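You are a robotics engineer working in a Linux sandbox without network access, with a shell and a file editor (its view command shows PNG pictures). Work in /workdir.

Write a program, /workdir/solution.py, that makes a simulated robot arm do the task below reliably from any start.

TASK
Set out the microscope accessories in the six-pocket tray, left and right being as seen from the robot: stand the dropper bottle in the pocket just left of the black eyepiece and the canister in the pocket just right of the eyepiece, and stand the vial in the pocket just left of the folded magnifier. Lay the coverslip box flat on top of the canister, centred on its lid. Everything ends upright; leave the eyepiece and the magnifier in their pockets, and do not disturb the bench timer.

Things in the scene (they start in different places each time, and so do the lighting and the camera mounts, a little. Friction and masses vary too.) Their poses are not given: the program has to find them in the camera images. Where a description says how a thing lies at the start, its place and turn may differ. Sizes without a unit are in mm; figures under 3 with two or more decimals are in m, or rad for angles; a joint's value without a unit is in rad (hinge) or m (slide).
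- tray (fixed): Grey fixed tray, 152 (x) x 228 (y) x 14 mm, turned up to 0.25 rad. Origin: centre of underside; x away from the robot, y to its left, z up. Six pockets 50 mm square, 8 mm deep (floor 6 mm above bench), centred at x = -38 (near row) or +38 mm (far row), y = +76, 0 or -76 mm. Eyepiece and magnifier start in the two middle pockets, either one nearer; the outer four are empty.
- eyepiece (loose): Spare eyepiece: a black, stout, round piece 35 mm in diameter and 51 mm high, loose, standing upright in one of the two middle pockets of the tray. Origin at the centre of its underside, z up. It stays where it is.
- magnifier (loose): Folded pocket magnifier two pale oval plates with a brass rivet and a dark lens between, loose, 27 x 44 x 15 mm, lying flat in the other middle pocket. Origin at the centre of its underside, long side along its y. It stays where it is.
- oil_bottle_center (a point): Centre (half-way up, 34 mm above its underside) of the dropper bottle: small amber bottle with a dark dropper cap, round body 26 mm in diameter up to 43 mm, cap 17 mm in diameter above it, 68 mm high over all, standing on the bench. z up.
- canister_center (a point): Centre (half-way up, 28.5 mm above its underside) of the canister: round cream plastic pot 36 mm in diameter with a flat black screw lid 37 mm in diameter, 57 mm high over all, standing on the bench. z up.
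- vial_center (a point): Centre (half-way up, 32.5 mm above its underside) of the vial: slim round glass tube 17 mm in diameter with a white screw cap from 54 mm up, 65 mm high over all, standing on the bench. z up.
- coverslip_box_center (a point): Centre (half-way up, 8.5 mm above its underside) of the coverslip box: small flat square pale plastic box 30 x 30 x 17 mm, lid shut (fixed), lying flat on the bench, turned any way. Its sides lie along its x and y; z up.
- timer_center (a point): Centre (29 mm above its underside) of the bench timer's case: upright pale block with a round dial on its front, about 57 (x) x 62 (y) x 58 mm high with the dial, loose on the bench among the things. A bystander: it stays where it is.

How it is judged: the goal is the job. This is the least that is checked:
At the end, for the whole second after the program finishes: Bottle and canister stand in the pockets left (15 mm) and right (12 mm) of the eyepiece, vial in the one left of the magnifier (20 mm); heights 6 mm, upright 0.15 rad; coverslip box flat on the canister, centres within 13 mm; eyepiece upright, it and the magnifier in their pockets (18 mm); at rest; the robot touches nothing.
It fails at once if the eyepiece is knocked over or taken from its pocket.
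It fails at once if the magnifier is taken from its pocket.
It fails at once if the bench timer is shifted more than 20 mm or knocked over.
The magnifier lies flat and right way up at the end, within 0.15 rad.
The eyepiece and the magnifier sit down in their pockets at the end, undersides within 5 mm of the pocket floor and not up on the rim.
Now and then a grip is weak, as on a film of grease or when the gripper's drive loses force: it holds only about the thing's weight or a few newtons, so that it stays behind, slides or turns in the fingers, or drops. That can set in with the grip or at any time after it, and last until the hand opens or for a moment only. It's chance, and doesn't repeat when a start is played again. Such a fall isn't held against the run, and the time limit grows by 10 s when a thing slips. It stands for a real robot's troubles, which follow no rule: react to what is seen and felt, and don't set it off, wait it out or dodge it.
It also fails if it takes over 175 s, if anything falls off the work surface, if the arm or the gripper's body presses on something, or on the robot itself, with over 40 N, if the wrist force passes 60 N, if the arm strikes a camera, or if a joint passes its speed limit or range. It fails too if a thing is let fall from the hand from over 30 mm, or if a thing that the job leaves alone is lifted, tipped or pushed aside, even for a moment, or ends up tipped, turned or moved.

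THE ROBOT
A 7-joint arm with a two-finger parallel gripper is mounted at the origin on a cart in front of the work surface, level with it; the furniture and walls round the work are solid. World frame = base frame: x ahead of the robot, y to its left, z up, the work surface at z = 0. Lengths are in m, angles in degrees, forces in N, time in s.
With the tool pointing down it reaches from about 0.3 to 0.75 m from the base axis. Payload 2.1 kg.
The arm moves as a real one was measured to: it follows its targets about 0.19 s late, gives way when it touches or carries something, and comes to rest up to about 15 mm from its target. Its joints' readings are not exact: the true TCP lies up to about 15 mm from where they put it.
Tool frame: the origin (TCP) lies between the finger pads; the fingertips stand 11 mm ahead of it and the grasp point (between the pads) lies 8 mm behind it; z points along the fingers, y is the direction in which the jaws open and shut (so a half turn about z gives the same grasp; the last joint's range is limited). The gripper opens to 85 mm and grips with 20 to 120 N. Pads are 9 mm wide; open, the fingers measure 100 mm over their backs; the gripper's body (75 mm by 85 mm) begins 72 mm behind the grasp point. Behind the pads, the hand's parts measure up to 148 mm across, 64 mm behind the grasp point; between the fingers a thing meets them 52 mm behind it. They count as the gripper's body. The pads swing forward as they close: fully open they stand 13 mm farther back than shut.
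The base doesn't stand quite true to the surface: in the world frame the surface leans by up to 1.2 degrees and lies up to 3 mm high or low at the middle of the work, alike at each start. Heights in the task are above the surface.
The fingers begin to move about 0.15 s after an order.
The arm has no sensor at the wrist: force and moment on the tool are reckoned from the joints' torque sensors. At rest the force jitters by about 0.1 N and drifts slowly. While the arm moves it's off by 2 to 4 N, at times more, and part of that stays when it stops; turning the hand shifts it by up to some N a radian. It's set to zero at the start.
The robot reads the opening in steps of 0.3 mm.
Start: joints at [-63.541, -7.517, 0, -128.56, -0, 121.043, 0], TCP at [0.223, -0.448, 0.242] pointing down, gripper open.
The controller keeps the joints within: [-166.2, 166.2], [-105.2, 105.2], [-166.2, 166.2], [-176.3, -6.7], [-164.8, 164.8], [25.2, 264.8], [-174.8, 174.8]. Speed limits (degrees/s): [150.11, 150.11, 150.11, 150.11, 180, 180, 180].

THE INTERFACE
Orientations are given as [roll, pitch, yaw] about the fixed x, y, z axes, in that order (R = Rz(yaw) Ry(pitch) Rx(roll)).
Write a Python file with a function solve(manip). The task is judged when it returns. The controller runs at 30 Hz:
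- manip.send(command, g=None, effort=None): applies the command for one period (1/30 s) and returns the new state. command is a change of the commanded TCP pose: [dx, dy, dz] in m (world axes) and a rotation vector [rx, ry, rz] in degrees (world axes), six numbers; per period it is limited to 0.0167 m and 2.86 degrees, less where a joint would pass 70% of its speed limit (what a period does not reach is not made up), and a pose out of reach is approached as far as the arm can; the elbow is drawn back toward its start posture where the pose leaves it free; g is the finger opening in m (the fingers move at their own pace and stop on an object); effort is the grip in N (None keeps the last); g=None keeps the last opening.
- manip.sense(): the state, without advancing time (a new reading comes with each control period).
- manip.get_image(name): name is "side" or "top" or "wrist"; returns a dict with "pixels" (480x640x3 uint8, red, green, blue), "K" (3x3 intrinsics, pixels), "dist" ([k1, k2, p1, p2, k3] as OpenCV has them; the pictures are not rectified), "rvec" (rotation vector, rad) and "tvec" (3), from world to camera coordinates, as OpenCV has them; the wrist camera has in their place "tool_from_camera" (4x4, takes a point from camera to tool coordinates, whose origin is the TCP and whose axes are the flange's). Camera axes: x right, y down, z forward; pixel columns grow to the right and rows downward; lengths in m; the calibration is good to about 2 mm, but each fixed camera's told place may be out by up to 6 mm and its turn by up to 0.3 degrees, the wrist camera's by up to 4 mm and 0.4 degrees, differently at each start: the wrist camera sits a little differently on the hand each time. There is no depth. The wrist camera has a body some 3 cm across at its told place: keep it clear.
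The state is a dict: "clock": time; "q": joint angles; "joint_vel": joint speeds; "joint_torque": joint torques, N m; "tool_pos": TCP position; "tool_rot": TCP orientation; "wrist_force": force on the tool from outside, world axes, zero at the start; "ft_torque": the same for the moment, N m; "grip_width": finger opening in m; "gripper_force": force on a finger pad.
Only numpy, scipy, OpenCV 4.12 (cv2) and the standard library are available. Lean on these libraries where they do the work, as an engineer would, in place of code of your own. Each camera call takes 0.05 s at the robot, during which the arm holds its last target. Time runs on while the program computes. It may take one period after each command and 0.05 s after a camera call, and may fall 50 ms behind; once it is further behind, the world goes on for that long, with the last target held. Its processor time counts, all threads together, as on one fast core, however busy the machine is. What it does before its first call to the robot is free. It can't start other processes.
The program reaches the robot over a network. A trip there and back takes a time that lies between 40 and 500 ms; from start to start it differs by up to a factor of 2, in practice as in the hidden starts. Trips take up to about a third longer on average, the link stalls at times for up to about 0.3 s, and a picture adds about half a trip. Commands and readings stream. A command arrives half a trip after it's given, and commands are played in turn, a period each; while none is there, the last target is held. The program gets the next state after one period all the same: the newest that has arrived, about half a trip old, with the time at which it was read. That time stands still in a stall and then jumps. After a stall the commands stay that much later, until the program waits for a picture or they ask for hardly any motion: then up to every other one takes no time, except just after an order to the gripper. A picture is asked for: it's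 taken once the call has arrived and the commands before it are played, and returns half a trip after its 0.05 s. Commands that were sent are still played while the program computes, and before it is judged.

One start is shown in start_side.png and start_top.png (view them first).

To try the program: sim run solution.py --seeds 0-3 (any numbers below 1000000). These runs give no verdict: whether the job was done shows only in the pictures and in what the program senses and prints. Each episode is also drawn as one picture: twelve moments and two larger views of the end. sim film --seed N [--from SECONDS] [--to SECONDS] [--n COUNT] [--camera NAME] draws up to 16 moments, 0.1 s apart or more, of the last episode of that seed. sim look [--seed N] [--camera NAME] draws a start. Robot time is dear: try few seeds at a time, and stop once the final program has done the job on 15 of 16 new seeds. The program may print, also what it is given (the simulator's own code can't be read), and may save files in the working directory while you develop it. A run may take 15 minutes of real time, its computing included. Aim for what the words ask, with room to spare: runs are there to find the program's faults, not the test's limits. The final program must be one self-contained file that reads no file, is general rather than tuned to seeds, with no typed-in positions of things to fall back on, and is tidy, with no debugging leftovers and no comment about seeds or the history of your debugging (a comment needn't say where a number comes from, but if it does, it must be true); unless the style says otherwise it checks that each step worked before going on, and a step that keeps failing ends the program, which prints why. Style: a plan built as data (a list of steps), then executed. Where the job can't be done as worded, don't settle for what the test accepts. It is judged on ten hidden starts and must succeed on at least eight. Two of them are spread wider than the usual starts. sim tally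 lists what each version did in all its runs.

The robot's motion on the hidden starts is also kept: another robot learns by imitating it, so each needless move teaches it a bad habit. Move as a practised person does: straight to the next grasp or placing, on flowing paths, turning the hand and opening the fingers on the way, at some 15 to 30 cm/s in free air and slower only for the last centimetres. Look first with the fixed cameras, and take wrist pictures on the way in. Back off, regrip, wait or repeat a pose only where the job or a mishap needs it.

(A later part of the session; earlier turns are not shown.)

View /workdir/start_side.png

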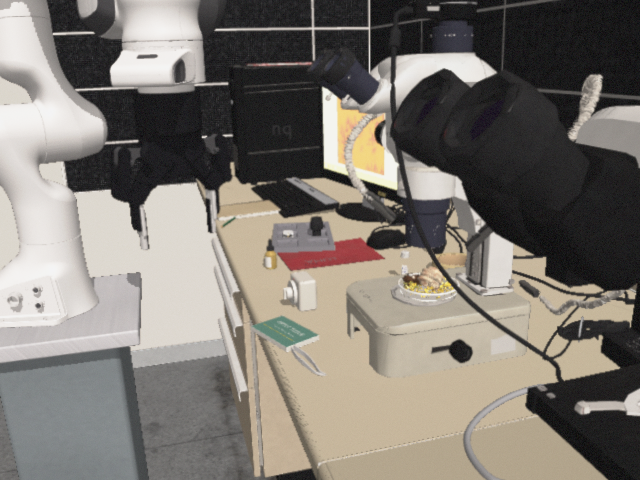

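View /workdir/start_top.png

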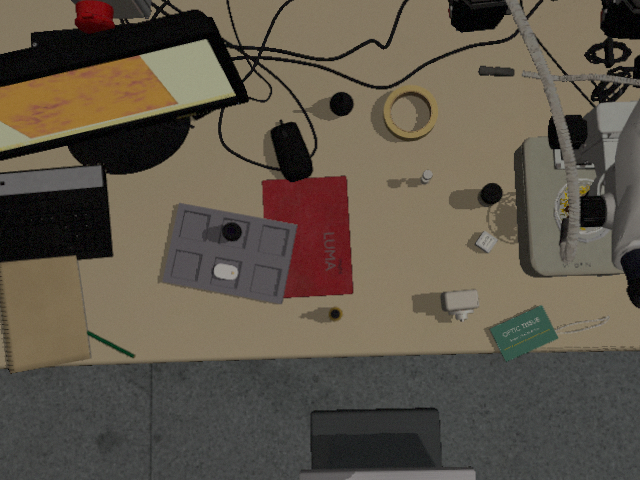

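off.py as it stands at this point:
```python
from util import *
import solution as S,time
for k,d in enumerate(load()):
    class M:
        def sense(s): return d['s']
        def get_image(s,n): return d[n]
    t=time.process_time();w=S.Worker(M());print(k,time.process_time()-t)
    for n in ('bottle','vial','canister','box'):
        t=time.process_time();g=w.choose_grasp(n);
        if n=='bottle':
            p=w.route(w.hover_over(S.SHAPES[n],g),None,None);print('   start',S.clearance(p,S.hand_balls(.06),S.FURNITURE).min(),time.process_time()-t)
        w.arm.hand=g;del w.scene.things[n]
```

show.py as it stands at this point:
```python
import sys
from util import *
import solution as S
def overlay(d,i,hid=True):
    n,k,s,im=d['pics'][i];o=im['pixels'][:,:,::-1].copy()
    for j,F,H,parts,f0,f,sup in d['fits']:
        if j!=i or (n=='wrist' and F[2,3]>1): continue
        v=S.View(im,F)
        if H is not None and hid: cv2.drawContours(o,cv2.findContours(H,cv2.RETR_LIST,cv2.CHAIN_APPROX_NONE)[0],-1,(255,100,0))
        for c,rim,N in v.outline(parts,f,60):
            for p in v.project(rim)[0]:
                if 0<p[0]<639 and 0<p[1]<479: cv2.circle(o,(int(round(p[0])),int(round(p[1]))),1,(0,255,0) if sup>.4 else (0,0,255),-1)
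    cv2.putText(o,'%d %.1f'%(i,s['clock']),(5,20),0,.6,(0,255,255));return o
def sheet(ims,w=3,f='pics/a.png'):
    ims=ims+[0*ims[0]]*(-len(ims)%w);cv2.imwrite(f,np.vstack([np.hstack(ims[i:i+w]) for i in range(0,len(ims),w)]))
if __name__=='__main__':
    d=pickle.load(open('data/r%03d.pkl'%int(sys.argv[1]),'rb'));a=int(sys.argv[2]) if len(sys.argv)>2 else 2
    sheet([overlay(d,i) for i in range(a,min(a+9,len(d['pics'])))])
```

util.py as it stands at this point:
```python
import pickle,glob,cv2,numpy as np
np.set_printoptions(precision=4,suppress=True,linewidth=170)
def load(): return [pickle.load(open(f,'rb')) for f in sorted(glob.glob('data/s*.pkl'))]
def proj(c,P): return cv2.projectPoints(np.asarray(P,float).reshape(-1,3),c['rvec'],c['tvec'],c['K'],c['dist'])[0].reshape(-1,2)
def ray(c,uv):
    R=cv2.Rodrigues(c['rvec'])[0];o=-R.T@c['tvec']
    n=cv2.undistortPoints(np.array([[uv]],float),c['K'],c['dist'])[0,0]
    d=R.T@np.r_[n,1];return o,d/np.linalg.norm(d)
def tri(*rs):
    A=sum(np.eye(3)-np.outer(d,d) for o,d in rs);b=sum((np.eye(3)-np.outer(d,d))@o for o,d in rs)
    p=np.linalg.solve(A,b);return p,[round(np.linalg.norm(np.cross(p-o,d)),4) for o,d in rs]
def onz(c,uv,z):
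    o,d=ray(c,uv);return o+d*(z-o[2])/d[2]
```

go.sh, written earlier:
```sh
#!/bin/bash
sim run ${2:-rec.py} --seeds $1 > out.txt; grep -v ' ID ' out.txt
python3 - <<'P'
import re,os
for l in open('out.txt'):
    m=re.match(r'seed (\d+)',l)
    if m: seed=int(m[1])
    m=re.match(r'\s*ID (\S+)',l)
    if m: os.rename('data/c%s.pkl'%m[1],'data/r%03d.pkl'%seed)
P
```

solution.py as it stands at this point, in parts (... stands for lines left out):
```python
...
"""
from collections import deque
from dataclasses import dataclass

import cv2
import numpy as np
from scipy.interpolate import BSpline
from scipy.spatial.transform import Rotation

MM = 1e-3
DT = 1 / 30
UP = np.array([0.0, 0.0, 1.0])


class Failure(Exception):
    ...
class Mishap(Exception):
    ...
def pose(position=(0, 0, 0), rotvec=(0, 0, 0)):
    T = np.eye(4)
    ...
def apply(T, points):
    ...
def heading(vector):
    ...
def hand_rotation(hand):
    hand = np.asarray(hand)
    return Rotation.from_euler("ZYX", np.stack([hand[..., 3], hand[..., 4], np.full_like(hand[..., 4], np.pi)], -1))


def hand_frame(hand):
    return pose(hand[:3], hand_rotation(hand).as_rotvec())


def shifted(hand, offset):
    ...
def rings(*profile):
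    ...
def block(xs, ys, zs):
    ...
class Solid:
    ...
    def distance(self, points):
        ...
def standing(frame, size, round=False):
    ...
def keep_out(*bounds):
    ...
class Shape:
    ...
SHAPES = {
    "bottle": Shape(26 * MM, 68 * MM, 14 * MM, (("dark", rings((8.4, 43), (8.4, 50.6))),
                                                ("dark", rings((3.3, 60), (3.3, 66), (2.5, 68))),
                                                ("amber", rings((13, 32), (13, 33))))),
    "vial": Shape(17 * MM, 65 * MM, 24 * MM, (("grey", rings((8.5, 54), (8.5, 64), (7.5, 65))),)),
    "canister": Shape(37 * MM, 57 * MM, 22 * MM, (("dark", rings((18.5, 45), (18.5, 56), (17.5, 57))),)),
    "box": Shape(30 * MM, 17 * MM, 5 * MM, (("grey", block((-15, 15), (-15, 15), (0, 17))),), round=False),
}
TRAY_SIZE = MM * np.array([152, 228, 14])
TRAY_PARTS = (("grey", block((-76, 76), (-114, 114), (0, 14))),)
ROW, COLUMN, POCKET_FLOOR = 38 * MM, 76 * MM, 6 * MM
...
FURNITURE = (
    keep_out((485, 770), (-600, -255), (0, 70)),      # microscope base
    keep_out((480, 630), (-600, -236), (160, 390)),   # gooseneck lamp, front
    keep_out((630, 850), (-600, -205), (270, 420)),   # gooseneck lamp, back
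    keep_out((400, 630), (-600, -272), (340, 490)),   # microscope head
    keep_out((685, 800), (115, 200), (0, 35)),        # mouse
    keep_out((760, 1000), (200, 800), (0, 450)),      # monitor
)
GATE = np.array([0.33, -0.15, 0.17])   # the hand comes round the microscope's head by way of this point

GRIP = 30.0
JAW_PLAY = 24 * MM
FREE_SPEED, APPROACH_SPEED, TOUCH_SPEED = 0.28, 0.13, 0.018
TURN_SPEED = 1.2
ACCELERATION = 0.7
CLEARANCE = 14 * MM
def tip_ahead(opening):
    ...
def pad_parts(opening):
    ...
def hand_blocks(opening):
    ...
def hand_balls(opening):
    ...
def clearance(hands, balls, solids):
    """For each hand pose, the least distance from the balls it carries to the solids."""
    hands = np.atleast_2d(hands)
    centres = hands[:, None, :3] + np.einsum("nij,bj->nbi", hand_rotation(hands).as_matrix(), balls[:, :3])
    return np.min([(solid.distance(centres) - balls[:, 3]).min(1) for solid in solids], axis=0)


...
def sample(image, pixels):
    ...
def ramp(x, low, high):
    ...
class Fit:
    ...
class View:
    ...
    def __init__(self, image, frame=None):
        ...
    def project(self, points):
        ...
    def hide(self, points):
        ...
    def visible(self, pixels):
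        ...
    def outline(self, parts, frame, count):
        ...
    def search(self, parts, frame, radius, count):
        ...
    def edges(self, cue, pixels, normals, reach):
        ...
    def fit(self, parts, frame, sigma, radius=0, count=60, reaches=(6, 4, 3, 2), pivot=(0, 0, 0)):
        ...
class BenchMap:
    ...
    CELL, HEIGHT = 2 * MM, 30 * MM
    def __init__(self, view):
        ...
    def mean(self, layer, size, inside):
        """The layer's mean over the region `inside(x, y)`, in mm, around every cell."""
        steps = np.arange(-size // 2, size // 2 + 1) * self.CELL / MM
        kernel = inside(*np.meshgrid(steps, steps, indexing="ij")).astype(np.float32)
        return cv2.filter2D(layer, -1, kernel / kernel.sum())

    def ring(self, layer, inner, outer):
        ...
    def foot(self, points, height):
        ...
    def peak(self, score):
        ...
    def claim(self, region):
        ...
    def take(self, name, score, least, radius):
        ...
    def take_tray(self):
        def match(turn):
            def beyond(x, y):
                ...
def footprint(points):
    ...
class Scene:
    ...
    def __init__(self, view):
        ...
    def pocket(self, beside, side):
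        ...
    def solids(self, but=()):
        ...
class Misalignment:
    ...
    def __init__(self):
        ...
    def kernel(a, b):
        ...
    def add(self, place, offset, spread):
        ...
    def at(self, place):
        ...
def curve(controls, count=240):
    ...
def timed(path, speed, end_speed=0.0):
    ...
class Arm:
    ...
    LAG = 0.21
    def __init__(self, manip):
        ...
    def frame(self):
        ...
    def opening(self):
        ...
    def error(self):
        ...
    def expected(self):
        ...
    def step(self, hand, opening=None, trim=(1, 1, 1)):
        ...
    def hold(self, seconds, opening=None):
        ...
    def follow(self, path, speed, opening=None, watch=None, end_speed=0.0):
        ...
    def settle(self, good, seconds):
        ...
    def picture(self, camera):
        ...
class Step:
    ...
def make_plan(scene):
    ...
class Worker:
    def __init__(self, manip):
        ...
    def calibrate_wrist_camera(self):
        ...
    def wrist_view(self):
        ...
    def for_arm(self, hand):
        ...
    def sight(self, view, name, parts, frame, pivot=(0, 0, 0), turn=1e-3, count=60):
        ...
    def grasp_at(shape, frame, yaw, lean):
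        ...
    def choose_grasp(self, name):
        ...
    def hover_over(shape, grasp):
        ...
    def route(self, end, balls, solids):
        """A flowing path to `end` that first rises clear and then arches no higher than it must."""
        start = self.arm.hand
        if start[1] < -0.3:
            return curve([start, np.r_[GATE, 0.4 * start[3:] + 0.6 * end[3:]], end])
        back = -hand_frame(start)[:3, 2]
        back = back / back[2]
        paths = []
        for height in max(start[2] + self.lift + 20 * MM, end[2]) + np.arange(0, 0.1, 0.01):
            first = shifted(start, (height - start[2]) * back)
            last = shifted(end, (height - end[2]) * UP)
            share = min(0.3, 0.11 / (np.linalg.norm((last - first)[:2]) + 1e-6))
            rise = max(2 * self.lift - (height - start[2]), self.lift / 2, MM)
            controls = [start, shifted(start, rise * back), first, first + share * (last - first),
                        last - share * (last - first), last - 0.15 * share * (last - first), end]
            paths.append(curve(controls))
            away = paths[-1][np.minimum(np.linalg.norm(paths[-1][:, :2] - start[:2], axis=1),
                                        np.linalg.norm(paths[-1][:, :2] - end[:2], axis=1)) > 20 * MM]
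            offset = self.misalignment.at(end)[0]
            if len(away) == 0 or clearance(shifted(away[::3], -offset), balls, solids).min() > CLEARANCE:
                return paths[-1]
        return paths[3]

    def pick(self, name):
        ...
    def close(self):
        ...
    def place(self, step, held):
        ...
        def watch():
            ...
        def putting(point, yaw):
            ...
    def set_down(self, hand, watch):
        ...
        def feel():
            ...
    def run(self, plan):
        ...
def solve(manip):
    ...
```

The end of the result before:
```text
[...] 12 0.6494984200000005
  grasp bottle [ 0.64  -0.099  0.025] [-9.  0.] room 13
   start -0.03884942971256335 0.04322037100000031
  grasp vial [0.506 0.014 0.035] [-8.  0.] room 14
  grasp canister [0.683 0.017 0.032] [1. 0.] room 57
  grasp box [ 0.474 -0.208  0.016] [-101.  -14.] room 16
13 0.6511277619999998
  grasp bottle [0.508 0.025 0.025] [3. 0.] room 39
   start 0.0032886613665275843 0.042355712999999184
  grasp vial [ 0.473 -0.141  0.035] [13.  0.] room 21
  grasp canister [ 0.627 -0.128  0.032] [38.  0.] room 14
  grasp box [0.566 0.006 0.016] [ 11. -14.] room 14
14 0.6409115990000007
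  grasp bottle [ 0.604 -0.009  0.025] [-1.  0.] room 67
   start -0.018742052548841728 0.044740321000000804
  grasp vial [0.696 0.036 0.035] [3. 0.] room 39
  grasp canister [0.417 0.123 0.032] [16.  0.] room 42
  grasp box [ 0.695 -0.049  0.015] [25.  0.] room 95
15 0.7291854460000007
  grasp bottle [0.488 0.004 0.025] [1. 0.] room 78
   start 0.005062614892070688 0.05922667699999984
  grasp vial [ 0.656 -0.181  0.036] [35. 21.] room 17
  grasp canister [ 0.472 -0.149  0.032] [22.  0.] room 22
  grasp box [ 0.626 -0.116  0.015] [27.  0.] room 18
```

```bash
cd /workdir; python3 - <<'E'
s=open('solution.py').read()
s=s.replace('''    hand = np.asarray(hand)
    return Rotation.from_euler("ZYX", np.stack([hand[..., 3], hand[..., 4], np.full_like(hand[..., 4], np.pi)], -1))
''','''    """Rz(yaw) Ry(lean) Rx(pi) for one hand pose or many."""
    (c, cl), (s, sl) = np.cos(hand.T[3:]), np.sin(hand.T[3:])
    return np.array([[c * cl, s * cl, -sl], [s, -c, 0 * c], [-c * sl, -s * sl, -cl]]).T
''')
s=s.replace('''    return pose(hand[:3], hand_rotation(hand).as_rotvec())
''','''    T = pose(hand[:3])
    T[:3, :3] = hand_rotation(hand)
    return T
''')
s=s.replace("hand_rotation(hands).as_matrix()","hand_rotation(hands)")
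s=s.replace('''            return curve([start, np.r_[GATE, 0.4 * start[3:] + 0.6 * end[3:]], end])
''','''            paths = [curve([start, np.r_[GATE_X, y, 0.5 * (start[2] + end[2]), 0.2 * start[3:] + 0.8 * end[3:]], end])
                     for y in np.arange(-0.25, 0.11, 0.025)]
            room = [min(clearance(path[:-15:4], balls, FURNITURE).min(), CLEARANCE) for path in paths]
            return paths[np.argmax(np.array(room) > max(room) - 3 * MM)]
''')
s=s.replace('GATE = np.array([0.33, -0.15, 0.17])   # the hand comes round the microscope\'s head by way of this point','GATE_X = 0.28   # the hand comes round the microscope\'s head from this far back')
s=s.replace('''            paths.append(curve(controls))
''','''            controls = np.array(controls)
            controls[:, 3:] = start[3:] + np.outer([0, 0, 0, 0.3, 0.9, 1, 1], end[3:] - start[3:])
            paths.append(curve(controls))
''')
open('solution.py','w').write(s)
E
sed -i 's/,None,None)/,S.hand_balls(.05),None)/' off.py; python3 off.py | grep -v grasp | paste - -; python3 -m cProfile -s tottime off.py | grep -A14 tottime
```

```text
0 1.077812031	   start 0.013587040406466883 0.06180570800000007
1 0.968104807	   start 0.01493419819807728 0.061074673999999884
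2 0.985980015	   start 0.01978908591149625 0.06321631100000058
3 0.9861995070000003	   start 0.011827337366606502 0.06338906999999949
4 1.004763766	   start 0.015295964975806375 0.06497219600000026
5 0.9440715680000009	   start 0.014137342572638371 0.061897835999999984
6 0.9823059240000003	   start 0.014865935276908195 0.06151218100000122
7 0.9224285630000004	   start 0.014357176289579755 0.038599686999999605
8 0.7015453760000003	   start 0.01892069352779003 0.03866177000000093
9 0.6474568240000007	   start 0.014748819616906057 0.03797362399999926
10 0.6509894700000007	   start 0.017874295947976883 0.03882224900000075
11 0.6590703950000005	   start 0.018303685807585506 0.047365711999999505
12 0.813766845	   start 0.01280277709908649 0.03923763399999913
13 0.7519543599999992	   start 0.012074729238424786 0.03889523500000003
14 0.9254658050000018	   start 0.01303355706245176 0.05297678799999872
15 0.9787239040000024	   start 0.013920052530731496 0.05588007900000136
   ncalls  tottime  percall  cumtime  percall filename:lineno(function)
      528   10.311    0.020   10.311    0.020 {filter2D}
    16442    0.761    0.000    0.761    0.000 {method 'reduce' of 'numpy.ufunc' objects}
    30050    0.406    0.000    0.578    0.000 _index_tricks_impl.py:344(__getitem__)
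     3760    0.331    0.000    0.992    0.000 solution.py:81(distance)
    19732    0.322    0.000    0.322    0.000 {Rodrigues}
     1264    0.201    0.000    0.201    0.000 {projectPoints}
    19294    0.175    0.000    0.217    0.000 solution.py:47(hand_rotation)
     4256    0.158    0.000    0.483    0.000 _linalg.py:2623(norm)
       80    0.128    0.002    0.371    0.005 solution.py:345(take)
   164716    0.122    0.000    0.122    0.000 {built-in method numpy.array}
       32    0.101    0.003    0.101    0.003 {GaussianBlur}
       32    0.100    0.003    0.467    0.015 solution.py:201(__init__)
     9415    0.098    0.000    0.836    0.000 solution.py:609(grasp_at)
       32    0.084    0.003    0.084    0.003 {split}
```

```bash
cd /workdir; python3 - <<'E'
s=open('solution.py').read()
s=s.replace("cv2.filter2D(layer, -1, kernel / kernel.sum())",'fftconvolve(layer, kernel / kernel.sum(), "same")')
s=s.replace("from scipy.spatial","from scipy.signal import fftconvolve\nfrom scipy.spatial")
open('solution.py','w').write(s)
E
python3 off.py | head -7; ./go.sh 0-1; python3 show.py 0
```

View /workdir/pics/a.png

```text
0 0.5340887720000003
  grasp bottle [ 0.577 -0.153  0.025] [-115.    0.] room 21
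   start 0.013587040406466883 0.055912839999999964
  grasp vial [0.613 0.016 0.035] [1. 0.] room 94
  grasp canister [ 0.484 -0.183  0.032] [49.  7.] room 14
  grasp box [ 0.685 -0.214  0.016] [83. 21.] room 12
1 0.3253950769999996
seed 0: ran (42.66 s, 0.61 s of it while the program computed)
  peaks (forces smoothed over 0.04 s; joint_speed as a share of its limit): {'wrist_N': 7.42, 'joint_speed': 0.39}
  printed:
      grasp bottle [ 0.577 -0.153  0.025] [-115.    0.] room 21
      sight bottle prior [0. 0. 0.] got [  1.1 -11.3  -3. ] [0.2 0.4 1.1] 0.95 t 3.78
      settled 0.43 [-0.8  1.7  0.1] trim [10.6 -3.3  2.4]
      closed 24.4 29.4 [ 1.5 -5.6 -2.9]
      sight tray prior [ 0.8 -7.5 -2. ] got [ 8.5 -7.3  2.8] [0.1 0.1 0.5] 1.0 t 9.08
      touch 0.93 [2.9 1.7 0.2] [ 2.2  0.4 -0.1  0.2 -0.2  1.3  1.2  1.4  2.4  2.6  3.   3.3]
      grasp vial [0.613 0.016 0.035] [1. 0.] room 94
      sight vial prior [ 3.5 -9.9 -1.1] got [ 2.  -6.2 -0.4] [0.6 0.4 1.3] 0.77 t 14.42
      settled 0.68 [-1.1  0.4 -1.7] trim [7.  2.7 1.7]
      closed 15.9 31.5 [ 1.3 -0.2 -2.6]
      sight tray prior [ 8.3 -6.9  2.8] got [ 9.9 -5.7  2.8] [0.4 0.6 2.4] 1.0 t 19.18
      touch 0.87 [3.  0.4 0.7] [ 0.3 -0.  -0.   0.1  0.1 -0.   2.1  0.2  5.4  1.   3.2  4.4]
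      grasp canister [ 0.484 -0.183  0.032] [49.  7.] room 14
      sight canister prior [ 0.7 -9.8 -2.9] got [ 1.4 -7.3 -2.9] [0.3 0.3 0.6] 0.98 t 24.43
      settled 0.4 [-1.2 -2.   0.7] trim [ 8.8 -4.2  1.5]
      closed 35.6 30.0 [ 2.8  4.3 -2.7]
      sight tray prior [ 6.6 -7.   1.3] got [ 7.3 -9.2 -0.5] [0.2 0.1 0.5] 1.0 t 29.02
      touch 0.83 [ 1.  -2.   2.2] [0.2 0.  0.2 0.5 0.4 0.4 0.4 0.4 0.4 0.4 4.  4.4]
      grasp box [ 0.685 -0.214  0.016] [83. 21.] room 12
      sight box prior [-0.7 -9.8 -2.9] got [ 6.1 -9.   0.4] [0.1 0.1 0.9] 1.0 t 33.9
      settled 0.47 [-0.2 -1.2 -0.5] trim [10.8 -2.   3.3]
      closed 28.2 30.7 [-1.2  6.3 -4.1]
      sight canister prior [ 7.  -7.4  0.8] got [ 15.5 -25.5   0.8] [0.4 0.3 1.7] 0.56 t 38.38
      touch 0.83 [1.4 0.6 1.5] [5.5 0.1 0.  0.1 0.3 0.  1.6 5.9 1.5 2.6 5.7 3.4]
seed 1: ran (37.43 s, 0.42 s of it while the program computed)
  peaks (forces smoothed over 0.04 s; joint_speed as a share of its limit): {'wrist_N': 11.4, 'joint_speed': 0.32}
  printed:
      grasp bottle [ 0.587 -0.08   0.025] [-8.  0.] room 29
      sight bottle prior [0. 0. 0.] got [ 10.2 -17.1  -0.8] [0.4 0.3 1.1] 0.78 t 4.19
      settled 0.53 [-0.4 -1.7 -0.1] trim [ 9.7 -3.6  1.8]
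      closed 23.5 29.3 [ 4.9  3.2 -2.8]
      sight tray prior [  8.  -13.3  -0.6] got [ 16.6 -11.7  -2.6] [1.4 0.1 6.2] 0.98 t 9.25
      touch 0.63 [ 0.9 -0.3  5.6] [ 0.1  0.  -0.3 -1.4  3.   0.2  0.1 -0.1  7.5  1.1  3.8  3.2]
      grasp vial [0.613 0.006 0.035] [1. 0.] room 56
      sight vial prior [ 11.4 -15.7  -1. ] got [ 10.4 -13.2  -0.3] [0.7 0.4 1.5] 0.77 t 13.47
      settled 0.47 [-1.1 -0.1  2.8] trim [10.7  2.8  2.1]
      closed 14.4 29.1 [ 5.8 -0.4 -1.8]
      sight tray prior [ 15.6 -11.9  -1.2] got [ 15.6 -12.   -1.3] [0.4 0.5 4.6] 1.0 t 17.85
      touch 0.77 [0.8 0.2 2.6] [17.4 -0.3 -0.1 -0.2 -0.1 -0.3 10.7  0.5  2.6  2.5  3.5  3.7]
      grasp canister [ 0.533 -0.172  0.032] [42.  7.] room 13
      sight canister prior [  9.  -16.7  -0.5] got [ 10.1 -15.1  -1.3] [0.3 0.3 0.7] 0.97 t 22.73
      settled 0.5 [-0.4 -1.6  1.6] trim [ 8.6 -4.   2.1]
      closed 35.0 29.6 [ 3.   4.1 -3. ]
      sight tray prior [ 13.5 -12.9  -0.9] got [ 15.9 -14.7  -0.9] [0.2 0.2 1. ] 1.0 t 27.27
      touch 0.9 [ 2.3 -0.   2.1] [-0.1  0.  -0.1  0.   0.2  8.8  2.3  1.3  4.   2.7  4.1  4.1]
      grasp box [0.447 0.007 0.015] [-36.   0.] room 25
      sight box prior [ 12.1 -14.3  -1.2] got [ 10.9 -12.8  -3.3] [0.2 0.2 0.9] 1.0 t 31.83
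      settled 0.7 [-0.3  0.5 -0.5] trim [ 8.2  1.6 -0. ]
      closed 28.8 29.7 [ 2.9 -2.8 -1.8]
      sight canister prior [ 14.2 -13.3  -1.2] got [ 19.4 -16.4  -1.2] [8. 8. 2.] 0.0 t 35.98
    Stopped: the wrist camera does not see the canister.
seed 0 drawn, picture: /workdir/pics/film_21_0.png
seed 1 drawn, picture: /workdir/pics/film_21_1.png
2 run
```

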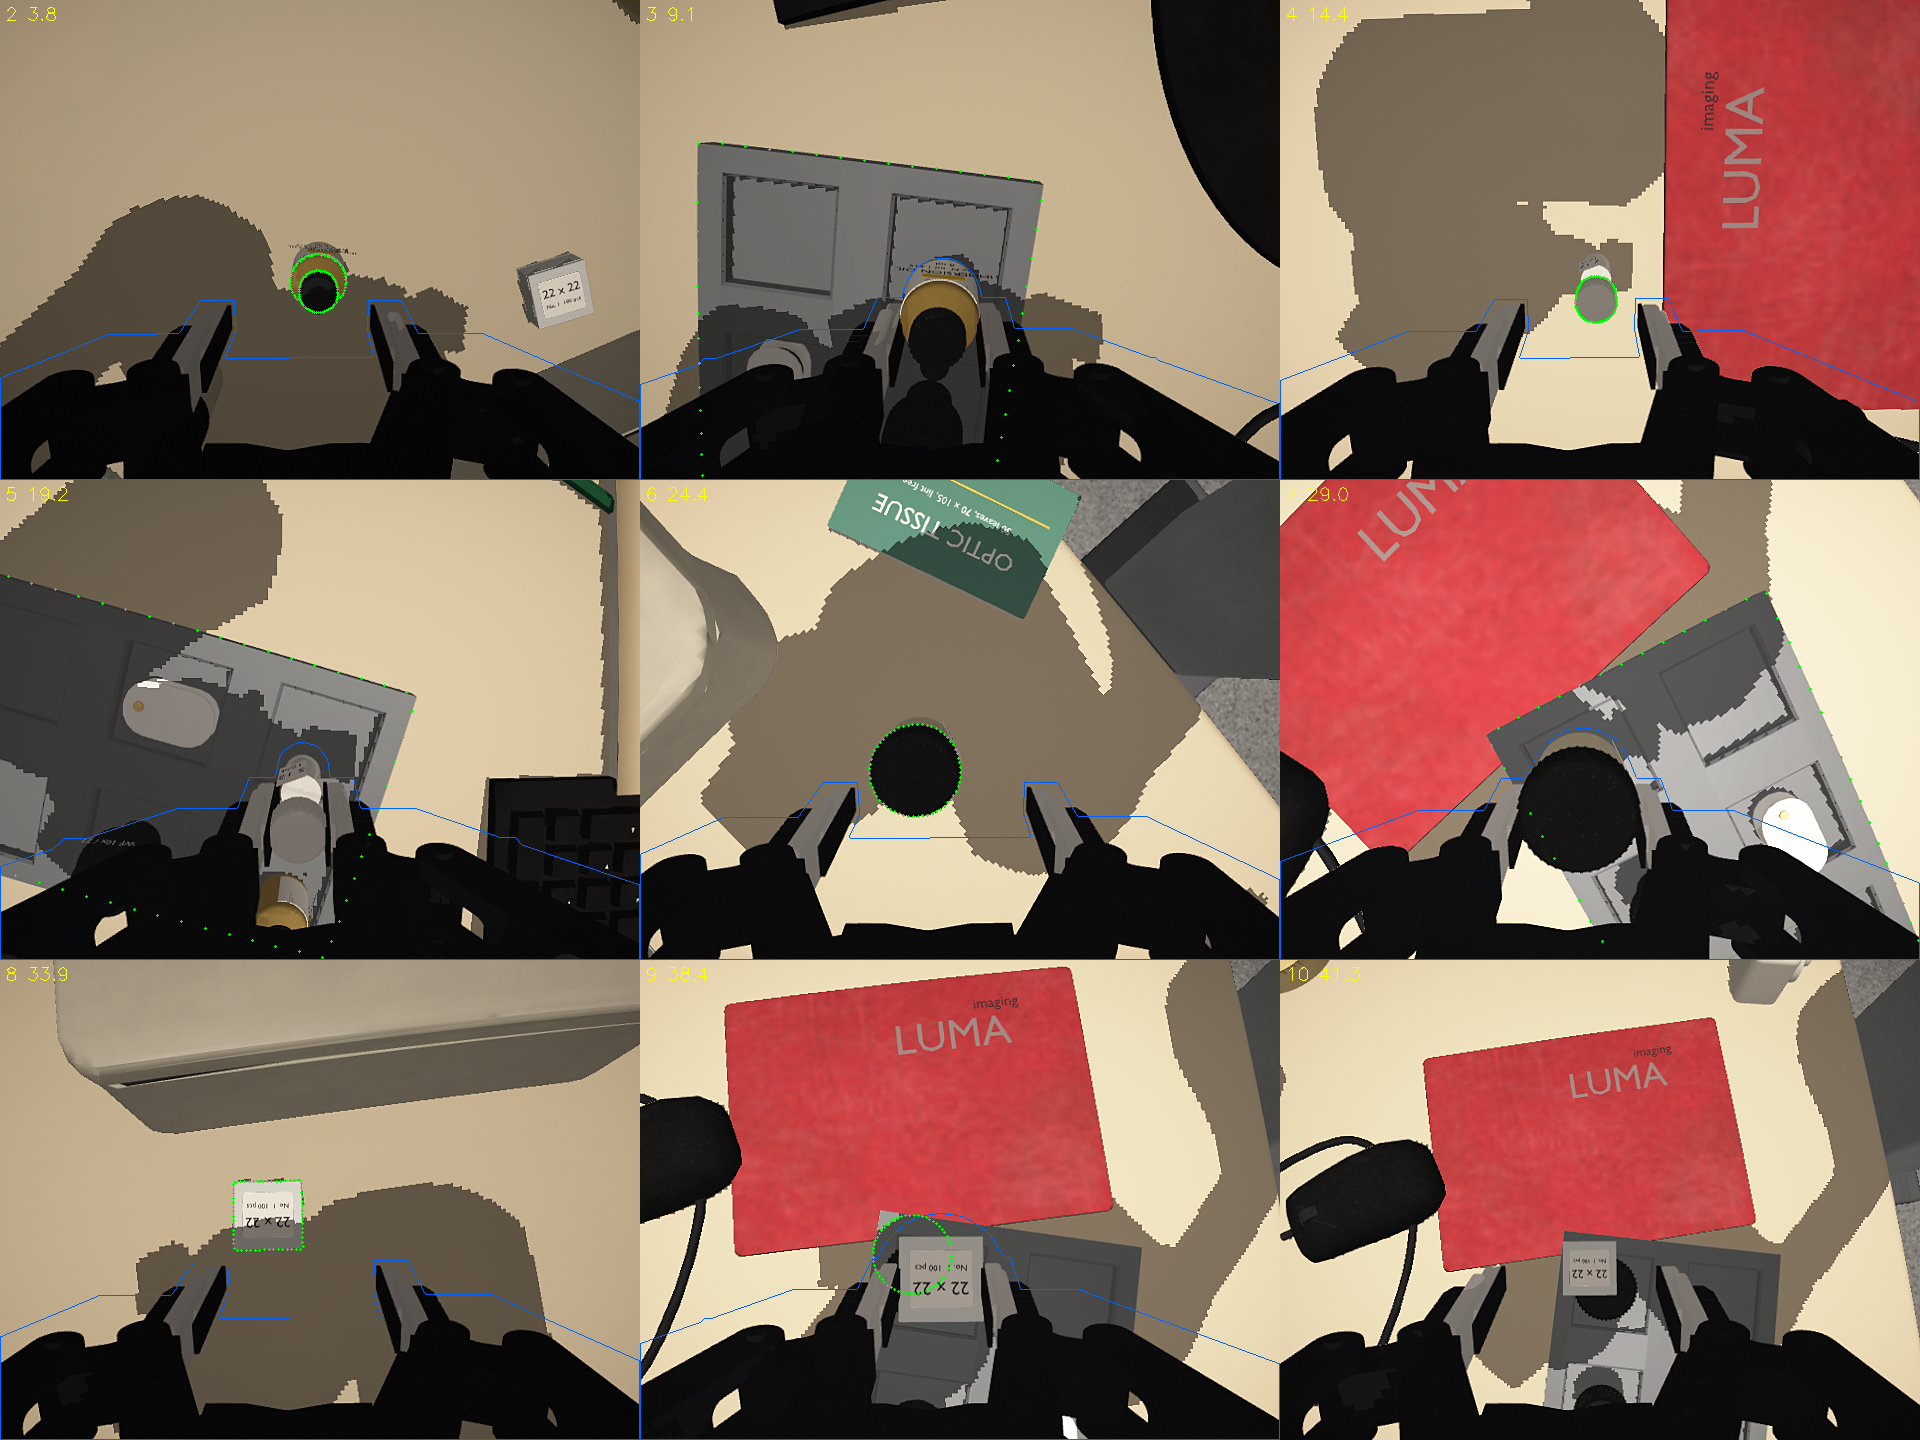

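```bash
cd /workdir; cat > trace.py <<'E'
import sys
from util import *
from scipy.spatial.transform import Rotation as Rot
d=pickle.load(open('data/r%03d.pkl'%int(sys.argv[1]),'rb'));t0,t1=map(float,sys.argv[2:4])
p=d['pics'][0][2]['tool_pos']+np.cumsum([l[0][:3] for l in d['log']],0)
for i,(c,g,s) in enumerate(d['log']):
    if t0<=s['clock']<=t1 and i%int(sys.argv[4] if len(sys.argv)>4 else 2)==0: print('%.2f'%s['clock'],np.round(p[i]*1e3,1),np.round(s['tool_pos']*1e3,1),np.round(s['tool_rot'],1),np.round(s['joint_vel'],1),np.round(s['wrist_force'],1),round(s['grip_width']*1e3,1),round(s['gripper_force']))
E
python3 trace.py 1 3 7; python3 trace.py 1 8.5 11.6
```

```text
3.05 [498.6 -90.2 120.1] [ 390.9 -119.4  154.6] [179.4  -0.5 -18.9] [13.2 36.2 10.1 23.7 -5.3 14.   7.5] [2.  4.2 0.5] 50.0 0
3.12 [516.  -88.  115.3] [ 405.4 -111.6  150.7] [179.5  -0.6 -17.4] [ 11.9  39.9   8.   28.4 -12.6  11.9  10. ] [1.8 4.5 0. ] 50.0 0
3.18 [533.6 -86.5 110.5] [ 420.5 -105.2  146.7] [179.6  -0.6 -16.1] [ 11.2  42.7   5.7  32.6 -17.5   9.4  11.6] [1.5 4.4 0.1] 50.0 0
3.25 [549.6 -85.6 106.1] [436.1 -99.8 142.7] [179.6  -0.6 -14.7] [ 11.2  44.9   3.1  36.3 -20.5   6.7  12.1] [ 2.6  4.6 -0.6] 50.0 0
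3.32 [562.7 -85.2 102.4] [452.3 -95.4 138.5] [179.6  -0.6 -13.5] [ 11.6  46.4   0.4  39.8 -22.1   3.9  11.7] [1.  4.5 0.6] 50.0 0
3.38 [572.9 -85.1  99.4] [466.8 -92.1 134.8] [179.6  -0.6 -12.5] [ 10.8  47.3  -0.   42.5 -22.3   1.6  11. ] [1.1 5.1 0.3] 50.0 0
3.45 [580.1 -85.   97.2] [486.1 -88.3 129.8] [179.7  -0.5 -11.3] [  9.9  47.9  -0.1  45.3 -21.4   0.    9.8] [1.4 4.9 0.8] 50.0 0
3.52 [583.9 -85.   95.7] [503.9 -85.4 125.3] [179.8  -0.6 -10.3] [ 11.5  47.7  -2.9  46.6 -19.5   0.1   8.1] [ 2.6  6.1 -0.3] 50.0 0
3.58 [585.8 -85.   94.8] [521.6 -83.2 120.5] [-180.    -0.8   -9.4] [ 12.6  45.8  -5.9  45.5 -16.1   0.1   5.5] [ 3.   6.1 -0.4] 50.0 0
3.65 [585.7 -85.   94.6] [538.  -81.8 115.2] [-179.7   -0.9   -8.7] [ 12.5  42.   -7.6  42.  -12.2   0.1   2.9] [ 2.5  4.9 -0.4] 50.0 0
3.72 [585.7 -85.   94.6] [552.2 -81.3 109.7] [-179.5   -1.    -8.2] [11.5 36.7 -8.4 36.5 -8.5 -0.1  0.7] [ 2.7  5.3 -1. ] 50.0 0
3.78 [585.7 -85.   94.6] [563.5 -81.3 104.2] [-179.3   -1.1   -7.9] [10.  30.  -8.3 29.7 -5.2 -1.3  0. ] [ 2.6  6.2 -1.4] 50.0 0
3.85 [585.7 -85.   94.6] [571.6 -81.6  99.3] [-179.1   -1.    -7.7] [ 8.6 22.4 -7.7 21.8 -2.7 -1.6  0. ] [ 2.4  5.8 -1.3] 50.0 0
4.27 [587.2 -84.8  94.4] [583.6 -83.3  91.7] [-179.2   -0.7   -7.6] [ 2.1  0.  -1.6  1.1 -0.  -0.7  0. ] [ 1.3  5.6 -0.4] 50.0 0
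4.33 [589.7 -86.1  93.1] [583.9 -83.2  92. ] [-179.2   -0.7   -7.6] [ 1.1  0.  -0.8  0.6  0.  -0.4  0. ] [ 1.1  5.7 -0.5] 50.0 0
4.40 [592.4 -89.5  89.3] [584.  -83.1  92.1] [-179.3   -0.7   -7.6] [ 0.5 -0.  -0.4  0.2  0.  -0.2 -0. ] [ 1.   5.7 -0.7] 50.0 0
4.47 [594.9 -93.4  83.3] [584.  -83.2  92.1] [-179.3   -0.7   -7.6] [ 0.2  0.  -0.2  0.1  0.  -0.  -0. ] [ 0.9  5.7 -0.8] 50.0 0
4.53 [597.1 -96.7  76.3] [584.  -83.4  92.1] [-179.3   -0.7   -7.6] [ 1.7 -0.  -1.9  0.3 -0.  -0.3 -0. ] [ 0.9  5.6 -1. ] 50.0 0
4.60 [598.7 -98.8  68.4] [584.3 -83.8  92.3] [-179.3   -0.7   -7.6] [ 3.3  0.3 -3.5  1.7 -0.  -0.7 -0. ] [ 0.8  5.7 -0.7] 50.0 0
4.66 [599.1 -98.9  59.9] [585.  -84.5  92.5] [-179.4   -0.7   -7.7] [ 4.2  1.8 -5.   3.3  0.  -0.  -0. ] [ 0.6  5.8 -0.5] 50.0 0
4.73 [599.2 -98.5  51.2] [586.4 -86.2  91.8] [-179.5   -0.8   -7.8] [ 4.3  5.3 -6.7  5.3  0.   0.  -0. ] [ 0.9  6.2 -0. ] 50.0 0
4.79 [599.5 -98.   42.5] [587.4 -88.3  89.9] [-179.5   -0.7   -8. ] [ 3.9  8.5 -7.5  6.5 -0.  -0.  -0. ] [1.4 6.2 0.8] 50.0 0
4.87 [600.1 -97.6  34.3] [588.2 -91.6  85.3] [-179.6   -0.4   -8.3] [ 3.6 12.2 -7.7  7.3  0.  -0.1  0. ] [2.2 5.2 1.6] 50.0 0
4.92 [601.1 -97.5  28.6] [588.3 -94.   80. ] [-179.6   -0.1   -8.5] [ 3.6 14.3 -7.5  6.4  0.   3.1 -0. ] [1.7 4.4 1. ] 50.0 0
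5.00 [602.5 -97.7  25.9] [588.7 -96.2  71.5] [-179.5    0.2   -8.7] [ 4.4 15.9 -7.   3.9 -0.   9.3 -0. ] [1.7 3.4 1.1] 50.0 0
5.07 [603.8 -98.   25.6] [589.1 -96.9  62.6] [-179.4    0.4   -8.8] [ 5.4 16.5 -6.5  2.2 -0.  12.4 -0. ] [2.1 4.1 0.8] 50.0 0
5.13 [604.8 -98.4  25.6] [589.3 -96.7  53.1] [-179.3    0.5   -8.9] [ 6.2 16.7 -6.2  1.8 -0.  13.5 -0. ] [2.8 4.8 1.4] 50.0 0
5.20 [605.5 -98.8  25.5] [589.6 -95.8  43.7] [-179.3    0.6   -8.8] [ 6.5 16.1 -5.9  2.3 -0.  12.3  0. ] [2.5 5.3 1.2] 50.0 0
5.27 [606.1 -99.3  25.5] [590.  -94.8  35.4] [-179.2    0.7   -8.8] [ 6.1 14.4 -5.4  3.8 -0.   9.1 -0. ] [2.3 5.9 0.3] 50.0 0
5.33 [606.6 -99.9  25.5] [590.8 -94.2  29. ] [-179.2    0.8   -8.7] [ 5.3 11.2 -4.6  5.3  0.   4.9 -0. ] [2.  5.8 0.3] 50.0 0
5.40 [ 607.  -100.5   25.6] [592.1 -94.1  25.2] [-179.2    0.9   -8.7] [ 4.4  7.5 -4.   6.   0.   1.4 -0. ] [2.2 5.1 0.8] 50.0 0
5.47 [ 607.2 -100.9   25.8] [593.8 -94.4  23.6] [-179.3    0.8   -8.7] [ 3.6  4.1 -3.6  5.6  0.  -0.  -0. ] [1.9 4.8 0.8] 50.0 0
5.53 [ 607.1 -101.1   25.9] [595.8 -95.2  23.6] [-179.4    0.7   -8.7] [ 3.1  1.8 -3.3  4.4 -0.   0.1 -0. ] [2.1 5.1 0.9] 50.0 0
5.60 [ 606.6 -101.    25.7] [597.6 -96.2  24.5] [-179.5    0.5   -8.7] [ 2.6  0.4 -3.2  3.3  0.  -0.  -0.1] [1.3 5.2 0.7] 50.0 0
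5.66 [ 606.6 -101.    25.7] [598.9 -97.1  25.3] [-179.5    0.4   -8.7] [ 2.4 -0.  -3.1  2.5  0.  -0.  -0.5] [1.2 5.  0.7] 50.0 0
5.73 [ 606.6 -101.    25.7] [600.2 -98.3  26.2] [-179.7    0.3   -8.7] [ 2.2  0.1 -3.   1.7  0.  -0.  -0.9] [1.2 5.1 1. ] 50.0 0
5.80 [ 606.6 -101.    25.7] [600.8 -99.2  26.7] [-179.8    0.2   -8.6] [ 2.1  0.  -2.9  0.9  0.   0.  -0.9] [1.5 4.5 0.9] 50.0 0
5.87 [ 606.6 -101.    25.7] [ 601.  -100.    26.8] [-179.8    0.2   -8.6] [ 2.1  0.  -2.7  0.2 -0.  -0.  -0.8] [1.4 4.5 0.8] 50.0 0
5.93 [ 606.6 -101.    25.7] [ 600.9 -100.5   26.7] [-179.9    0.2   -8.6] [ 2.2  0.1 -2.6  0.1  0.   0.  -0.6] [1.2 4.9 0.7] 48.5 0
6.00 [ 606.6 -101.    25.7] [ 600.8 -100.9   26.6] [180.    0.2  -8.5] [ 2.4 -0.  -2.5  0.  -0.   0.  -0.5] [0.7 4.8 0.7] 39.1 0
6.07 [ 606.6 -101.    25.7] [ 600.7 -101.    26.5] [179.9   0.2  -8.5] [ 2.4  0.  -2.3  0.1 -0.6 -0.  -0.3] [1.3 5.  1.1] 29.1 0
6.13 [ 606.6 -101.    25.7] [ 601.2 -101.1   26.9] [179.8   0.1  -8.4] [ 2.4  0.6 -2.1  1.8 -0.4 -1.  -0.3] [1.4 4.9 0.3] 23.5 29
6.20 [ 606.6 -101.    25.7] [ 601.3 -101.3   26.7] [179.8   0.1  -8.4] [ 2.4  0.2 -2.4  0.2  0.5  0.6 -0.3] [-0.2  5.5  4. ] 23.5 29
6.27 [ 605.6 -100.    26.3] [ 601.3 -101.3   26.7] [179.7   0.1  -8.4] [ 2.3  0.  -2.1  0.2  0.2  0.  -0.3] [0.2 5.2 1.9] 23.5 29
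6.33 [603.7 -98.3  29.9] [ 601.4 -101.4   26.7] [179.7   0.1  -8.3] [ 2.2  0.  -2.2  0.2  0.9  0.1 -0.7] [0.1 5.3 2.1] 23.5 29
6.40 [602.8 -97.6  37.1] [ 601.5 -101.4   26.7] [179.6   0.1  -8.3] [ 2.1  0.  -2.2  0.2  1.4 -0.  -1. ] [-0.   5.2  2.2] 23.5 29
6.47 [602.3 -97.3  47.8] [ 601.6 -101.4   26.7] [179.6   0.1  -8.3] [ 2.1 -0.1 -2.2  0.1  1.6  0.  -1.1] [0.  5.3 2.1] 23.5 29
6.53 [602.1 -97.1  61.6] [ 601.6 -101.5   26.7] [179.6   0.1  -8.3] [ 2.  -0.1 -2.1  0.   1.6  0.  -1. ] [0.1 5.1 2.3] 23.5 29
6.60 [601.9 -96.9  78.6] [ 601.7 -101.4   26.7] [179.6   0.1  -8.3] [ 2.1 -0.  -1.9  0.2  1.1 -0.  -0.4] [0.1 4.6 3. ] 23.5 29
6.67 [601.5 -96.4  94.2] [ 601.8 -101.1   26.9] [179.6   0.1  -8.3] [ 2.  -0.3 -1.2 -0.   1.9 -0.  -0.6] [ 0.4  4.9 -0. ] 23.5 29
6.73 [600.5 -92.8 106.4] [ 602.3 -100.3   27.7] [179.7   0.1  -8.3] [ 2.  -2.5 -0.8 -0.1  2.6 -0.1 -0.9] [ 0.4  4.7 -1.1] 23.5 29
6.80 [598.4 -85.4 115.6] [603.4 -99.5  31. ] [179.7  -0.1  -8.3] [ 1.7 -7.7 -0.4  0.3  3.2 -6.3 -1.4] [ 1.4  4.9 -1.9] 23.5 29
6.87 [595.5 -73.7 122.3] [604.2 -99.   38. ] [179.7  -0.2  -8.3] [  1.2 -14.2  -0.2   1.7   3.7 -15.6  -1.9] [ 1.9  5.8 -2.5] 23.5 29
6.93 [591.9 -57.6 126.2] [605.  -98.9  49.4] [179.7  -0.2  -8.3] [  1.  -20.3  -0.    3.3   4.2 -22.8  -2.3] [ 2.8  5.3 -2.4] 23.5 29
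7.00 [588.  -39.3 127.1] [606.1 -99.   64.5] [179.7  -0.2  -8.3] [  1.4 -24.4   0.    3.3   4.2 -25.3  -1.2] [ 4.   4.4 -0.9] 23.5 29
8.53 [527.8 329.5  88.9] [522.8 274.7 132.5] [-179.    -0.1  -10.1] [23.5 12.4  1.2 15.  -4.7 -0.2 27.9] [1.3 4.7 0.1] 23.5 29
8.60 [528.8 330.3  85.3] [520.1 290.8 130.3] [-179.    -0.2  -10.2] [21.9 16.6 -0.  15.1 -5.6  0.1 25.2] [1.7 5.3 0.7] 23.5 29
8.66 [530.1 330.2  83.4] [517.4 302.8 125.9] [-179.1   -0.   -10.2] [18.4 20.  -0.  14.3 -5.9  0.  21.6] [1.6 5.3 0.4] 23.5 29
8.73 [530.1 330.2  83.4] [513.9 314.7 117.1] [-179.4    0.4  -10.2] [13.4 22.4 -0.7 12.2 -5.2  2.9 15.5] [ 2.   5.5 -0.2] 23.5 29
8.79 [530.1 330.2  83.4] [512.5 321.1 108.8] [-179.6    0.7  -10.2] [10.9 22.3 -3.3 10.2 -3.9  6.9 10.3] [ 1.7  6.5 -0.3] 23.5 29
8.87 [530.1 330.2  83.4] [512.5 325.9  97.9] [-179.8    1.   -10.3] [ 7.5 20.1 -5.4  8.4 -1.9  7.6  4.1] [1.1 5.5 0.2] 23.5 29
9.36 [530.3 330.2  83. ] [524.  325.7  80.3] [180.    0.9 -10.9] [ 1.3 -0.  -0.6  1.  -0.  -0.1 -0. ] [ 1.9  4.4 -0.6] 23.5 29
9.43 [532.6 332.4  81.1] [524.1 326.3  80.6] [-180.     0.9  -10.9] [ 0.9  0.  -0.3  0.4 -0.  -0.   0. ] [ 1.8  4.3 -0.9] 23.5 29
9.48 [535.2 334.2  75.5] [524.1 326.7  80.7] [-180.     0.9  -10.9] [ 0.6  0.  -0.1  0.1 -0.   0.   0. ] [ 2.1  4.1 -0.8] 23.5 29
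9.56 [537.6 335.1  67.3] [524.  326.8  80.7] [-180.     0.9  -10.8] [ 0.3  0.  -0.1  0.   0.  -0.   0. ] [ 2.1  4.2 -0.7] 23.5 29
9.62 [539.3 335.6  58.8] [524.  326.8  80.7] [-180.     0.9  -10.8] [ 0.5  0.  -0.7  0.   0.  -0.1  0. ] [ 2.1  4.2 -0.6] 23.5 29
9.68 [540.4 335.9  50.2] [524.1 326.7  80.7] [180.    0.9 -10.8] [ 1.7  0.1 -1.9  0.5  0.   0.1  0. ] [ 2.1  4.1 -0.7] 23.5 29
9.76 [540.8 336.2  42.7] [524.8 326.8  80.5] [180.    0.8 -10.8] [ 3.3  2.5 -3.3  2.9  0.  -0.   0. ] [1.8 4.2 0.1] 23.5 29
9.82 [540.8 336.5  38.3] [525.8 327.2  79.1] [179.9   0.8 -10.8] [ 4.4  6.3 -4.3  4.6 -0.   1.8  0. ] [1.4 4.2 0.6] 23.5 29
9.89 [540.8 336.9  36.7] [527.2 327.9  75.6] [179.9   0.7 -10.8] [ 4.8 10.4 -5.   4.7 -0.   6.1  0. ] [1.2 4.4 0.2] 23.5 29
9.96 [541.1 337.3  35.5] [528.6 328.6  69.6] [179.9   0.7 -10.9] [ 4.6 13.7 -5.3  4.3  0.   9.5 -0. ] [ 1.5  3.7 -0.3] 23.5 29
10.02 [541.6 337.7  34.3] [529.6 329.1  62.6] [179.9   0.8 -10.9] [ 4.5 15.7 -5.4  3.7  0.  11.3 -0. ] [ 1.7  4.3 -0.4] 23.5 29
10.09 [542.3 338.1  33.1] [530.4 329.4  52.5] [179.8   0.9 -10.9] [ 4.1 15.9 -4.8  3.2 -0.  11.2 -0. ] [ 2.7  4.  -0.6] 23.5 29
10.16 [543.1 338.5  31.9] [530.7 329.5  44.1] [179.8   1.  -11. ] [ 3.8 13.7 -4.2  3.2 -0.   8.6 -0. ] [ 2.9  3.5 -0.3] 23.5 29
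10.22 [543.8 338.8  30.7] [530.9 329.7  37.5] [179.7   1.1 -11. ] [ 3.5 10.2 -3.6  3.5 -0.   5.5 -0. ] [ 3.2  3.6 -1.7] 23.5 29
10.28 [544.  339.1  29.5] [532.4 330.5  36.7] [179.8   0.9 -11. ] [ 3.   1.7 -2.9  4.6  0.3 -0.2  0. ] [ 3.4  3.9 -0.1] 23.5 29
10.36 [543.1 338.8  28.3] [533.9 331.3  36.8] [179.8   0.8 -10.9] [ 3.2  2.5 -3.   3.   0.   0.1 -0. ] [ 2.9  3.7 -0.4] 23.5 29
10.43 [542.1 338.4  27.1] [534.7 331.8  36.6] [179.7   0.7 -10.9] [ 3.1  1.5 -2.8  2.7 -0.1  0.4 -0. ] [2.5 3.6 0.8] 23.5 29
10.48 [541.1 338.   25.9] [535.5 332.3  36.5] [179.7   0.6 -10.9] [ 3.   1.4 -2.7  2.6  0.   0.2  0. ] [2.4 3.8 2.9] 23.5 29
10.56 [540.8 337.8  38.9] [536.5 332.8  36.5] [179.7   0.5 -10.8] [ 2.7  1.3 -2.6  2.4 -0.  -0.   0. ] [2.  3.9 3.5] 23.5 29
10.62 [540.8 337.8  38.9] [537.2 333.1  36.5] [179.7   0.4 -10.8] [ 2.5  0.7 -2.4  1.4  0.  -0.  -0. ] [2.2 3.7 4.1] 23.5 29
10.69 [540.8 337.8  38.9] [537.4 333.2  36.5] [179.6   0.3 -10.8] [ 2.3 -0.1 -2.1 -0.   0.   0.1  0. ] [1.8 3.8 5.1] 23.5 29
10.75 [540.8 337.8  38.9] [537.4 333.2  36.4] [179.6   0.3 -10.8] [ 2.2 -0.  -2.1  0.1  0.   0.2 -0. ] [1.6 3.3 7.1] 23.5 29
10.82 [540.8 337.8  39.6] [537.8 333.5  36.7] [179.6   0.2 -10.7] [ 1.8 -0.  -1.7  0.2  0.1 -0.2  0. ] [ 3.2  4.3 -0.2] 23.5 29
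10.89 [539.  337.3  41.4] [537.8 333.4  36.7] [179.5   0.2 -10.7] [ 1.8  0.1 -1.8 -0.1  0.1  0.1  0. ] [ 3.4  4.4 -0.2] 25.0 4
10.96 [538.3 337.2  47.3] [537.9 333.2  36.6] [179.5   0.1 -10.7] [ 1.9  0.1 -2.1  0.1  0.3  0.  -0. ] [3.2 4.3 0.2] 34.4 0
11.03 [537.9 337.2  56.5] [538.  333.   36.6] [179.4   0.1 -10.7] [ 1.9 -0.  -2.1  0.   0.8  0.1  0. ] [3.3 4.4 0.1] 44.4 0
11.09 [537.6 337.4  69.2] [538.1 332.8  36.5] [179.4   0.1 -10.8] [ 1.8 -0.  -2.   0.   1.1  0.  -0. ] [ 3.2  4.4 -0.1] 50.0 0
11.16 [537.4 337.5  82.7] [538.1 332.7  36.4] [179.4   0.1 -10.8] [ 1.7  0.  -1.7 -0.   1.3 -0.   0. ] [ 3.4  4.4 -0.3] 48.5 0
11.22 [537.3 337.6  92.9] [538.  332.9  36.4] [179.4   0.1 -10.9] [ 1.7 -0.3 -1.4 -0.   1.5 -0.  -0. ] [ 3.3  4.2 -0.4] 41.5 0
11.29 [537.7 335.2 100.3] [538.2 333.5  37.6] [179.5   0.  -10.9] [ 1.6 -3.  -1.1  0.1  1.8 -0.   0. ] [ 3.2  3.7 -1.4] 40.9 0
11.36 [538.8 328.  106.1] [539.3 334.7  41.3] [179.7  -0.2 -11. ] [ 1.4 -7.1 -0.9  0.5  2.2 -3.3  0. ] [ 3.7  4.2 -1.9] 40.9 0
11.42 [540.8 316.1 110.1] [540.2 335.6  47.1] [179.8  -0.3 -11. ] [  1.3 -11.6  -0.5   2.1   2.6 -11.2   0. ] [ 3.6  4.1 -1.7] 40.9 0
11.49 [543.7 300.9 112.3] [541.3 336.5  58.5] [179.9  -0.4 -11.1] [  1.2 -16.2  -0.5   3.2   2.7 -17.1   0. ] [ 3.6  3.7 -1.1] 40.9 0
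11.56 [547.1 282.9 113. ] [542.2 337.1  70.8] [179.9  -0.6 -11.2] [  1.1 -18.1  -0.8   2.3   2.5 -17.7   0. ] [ 2.9  4.8 -0.4] 40.9 0
```

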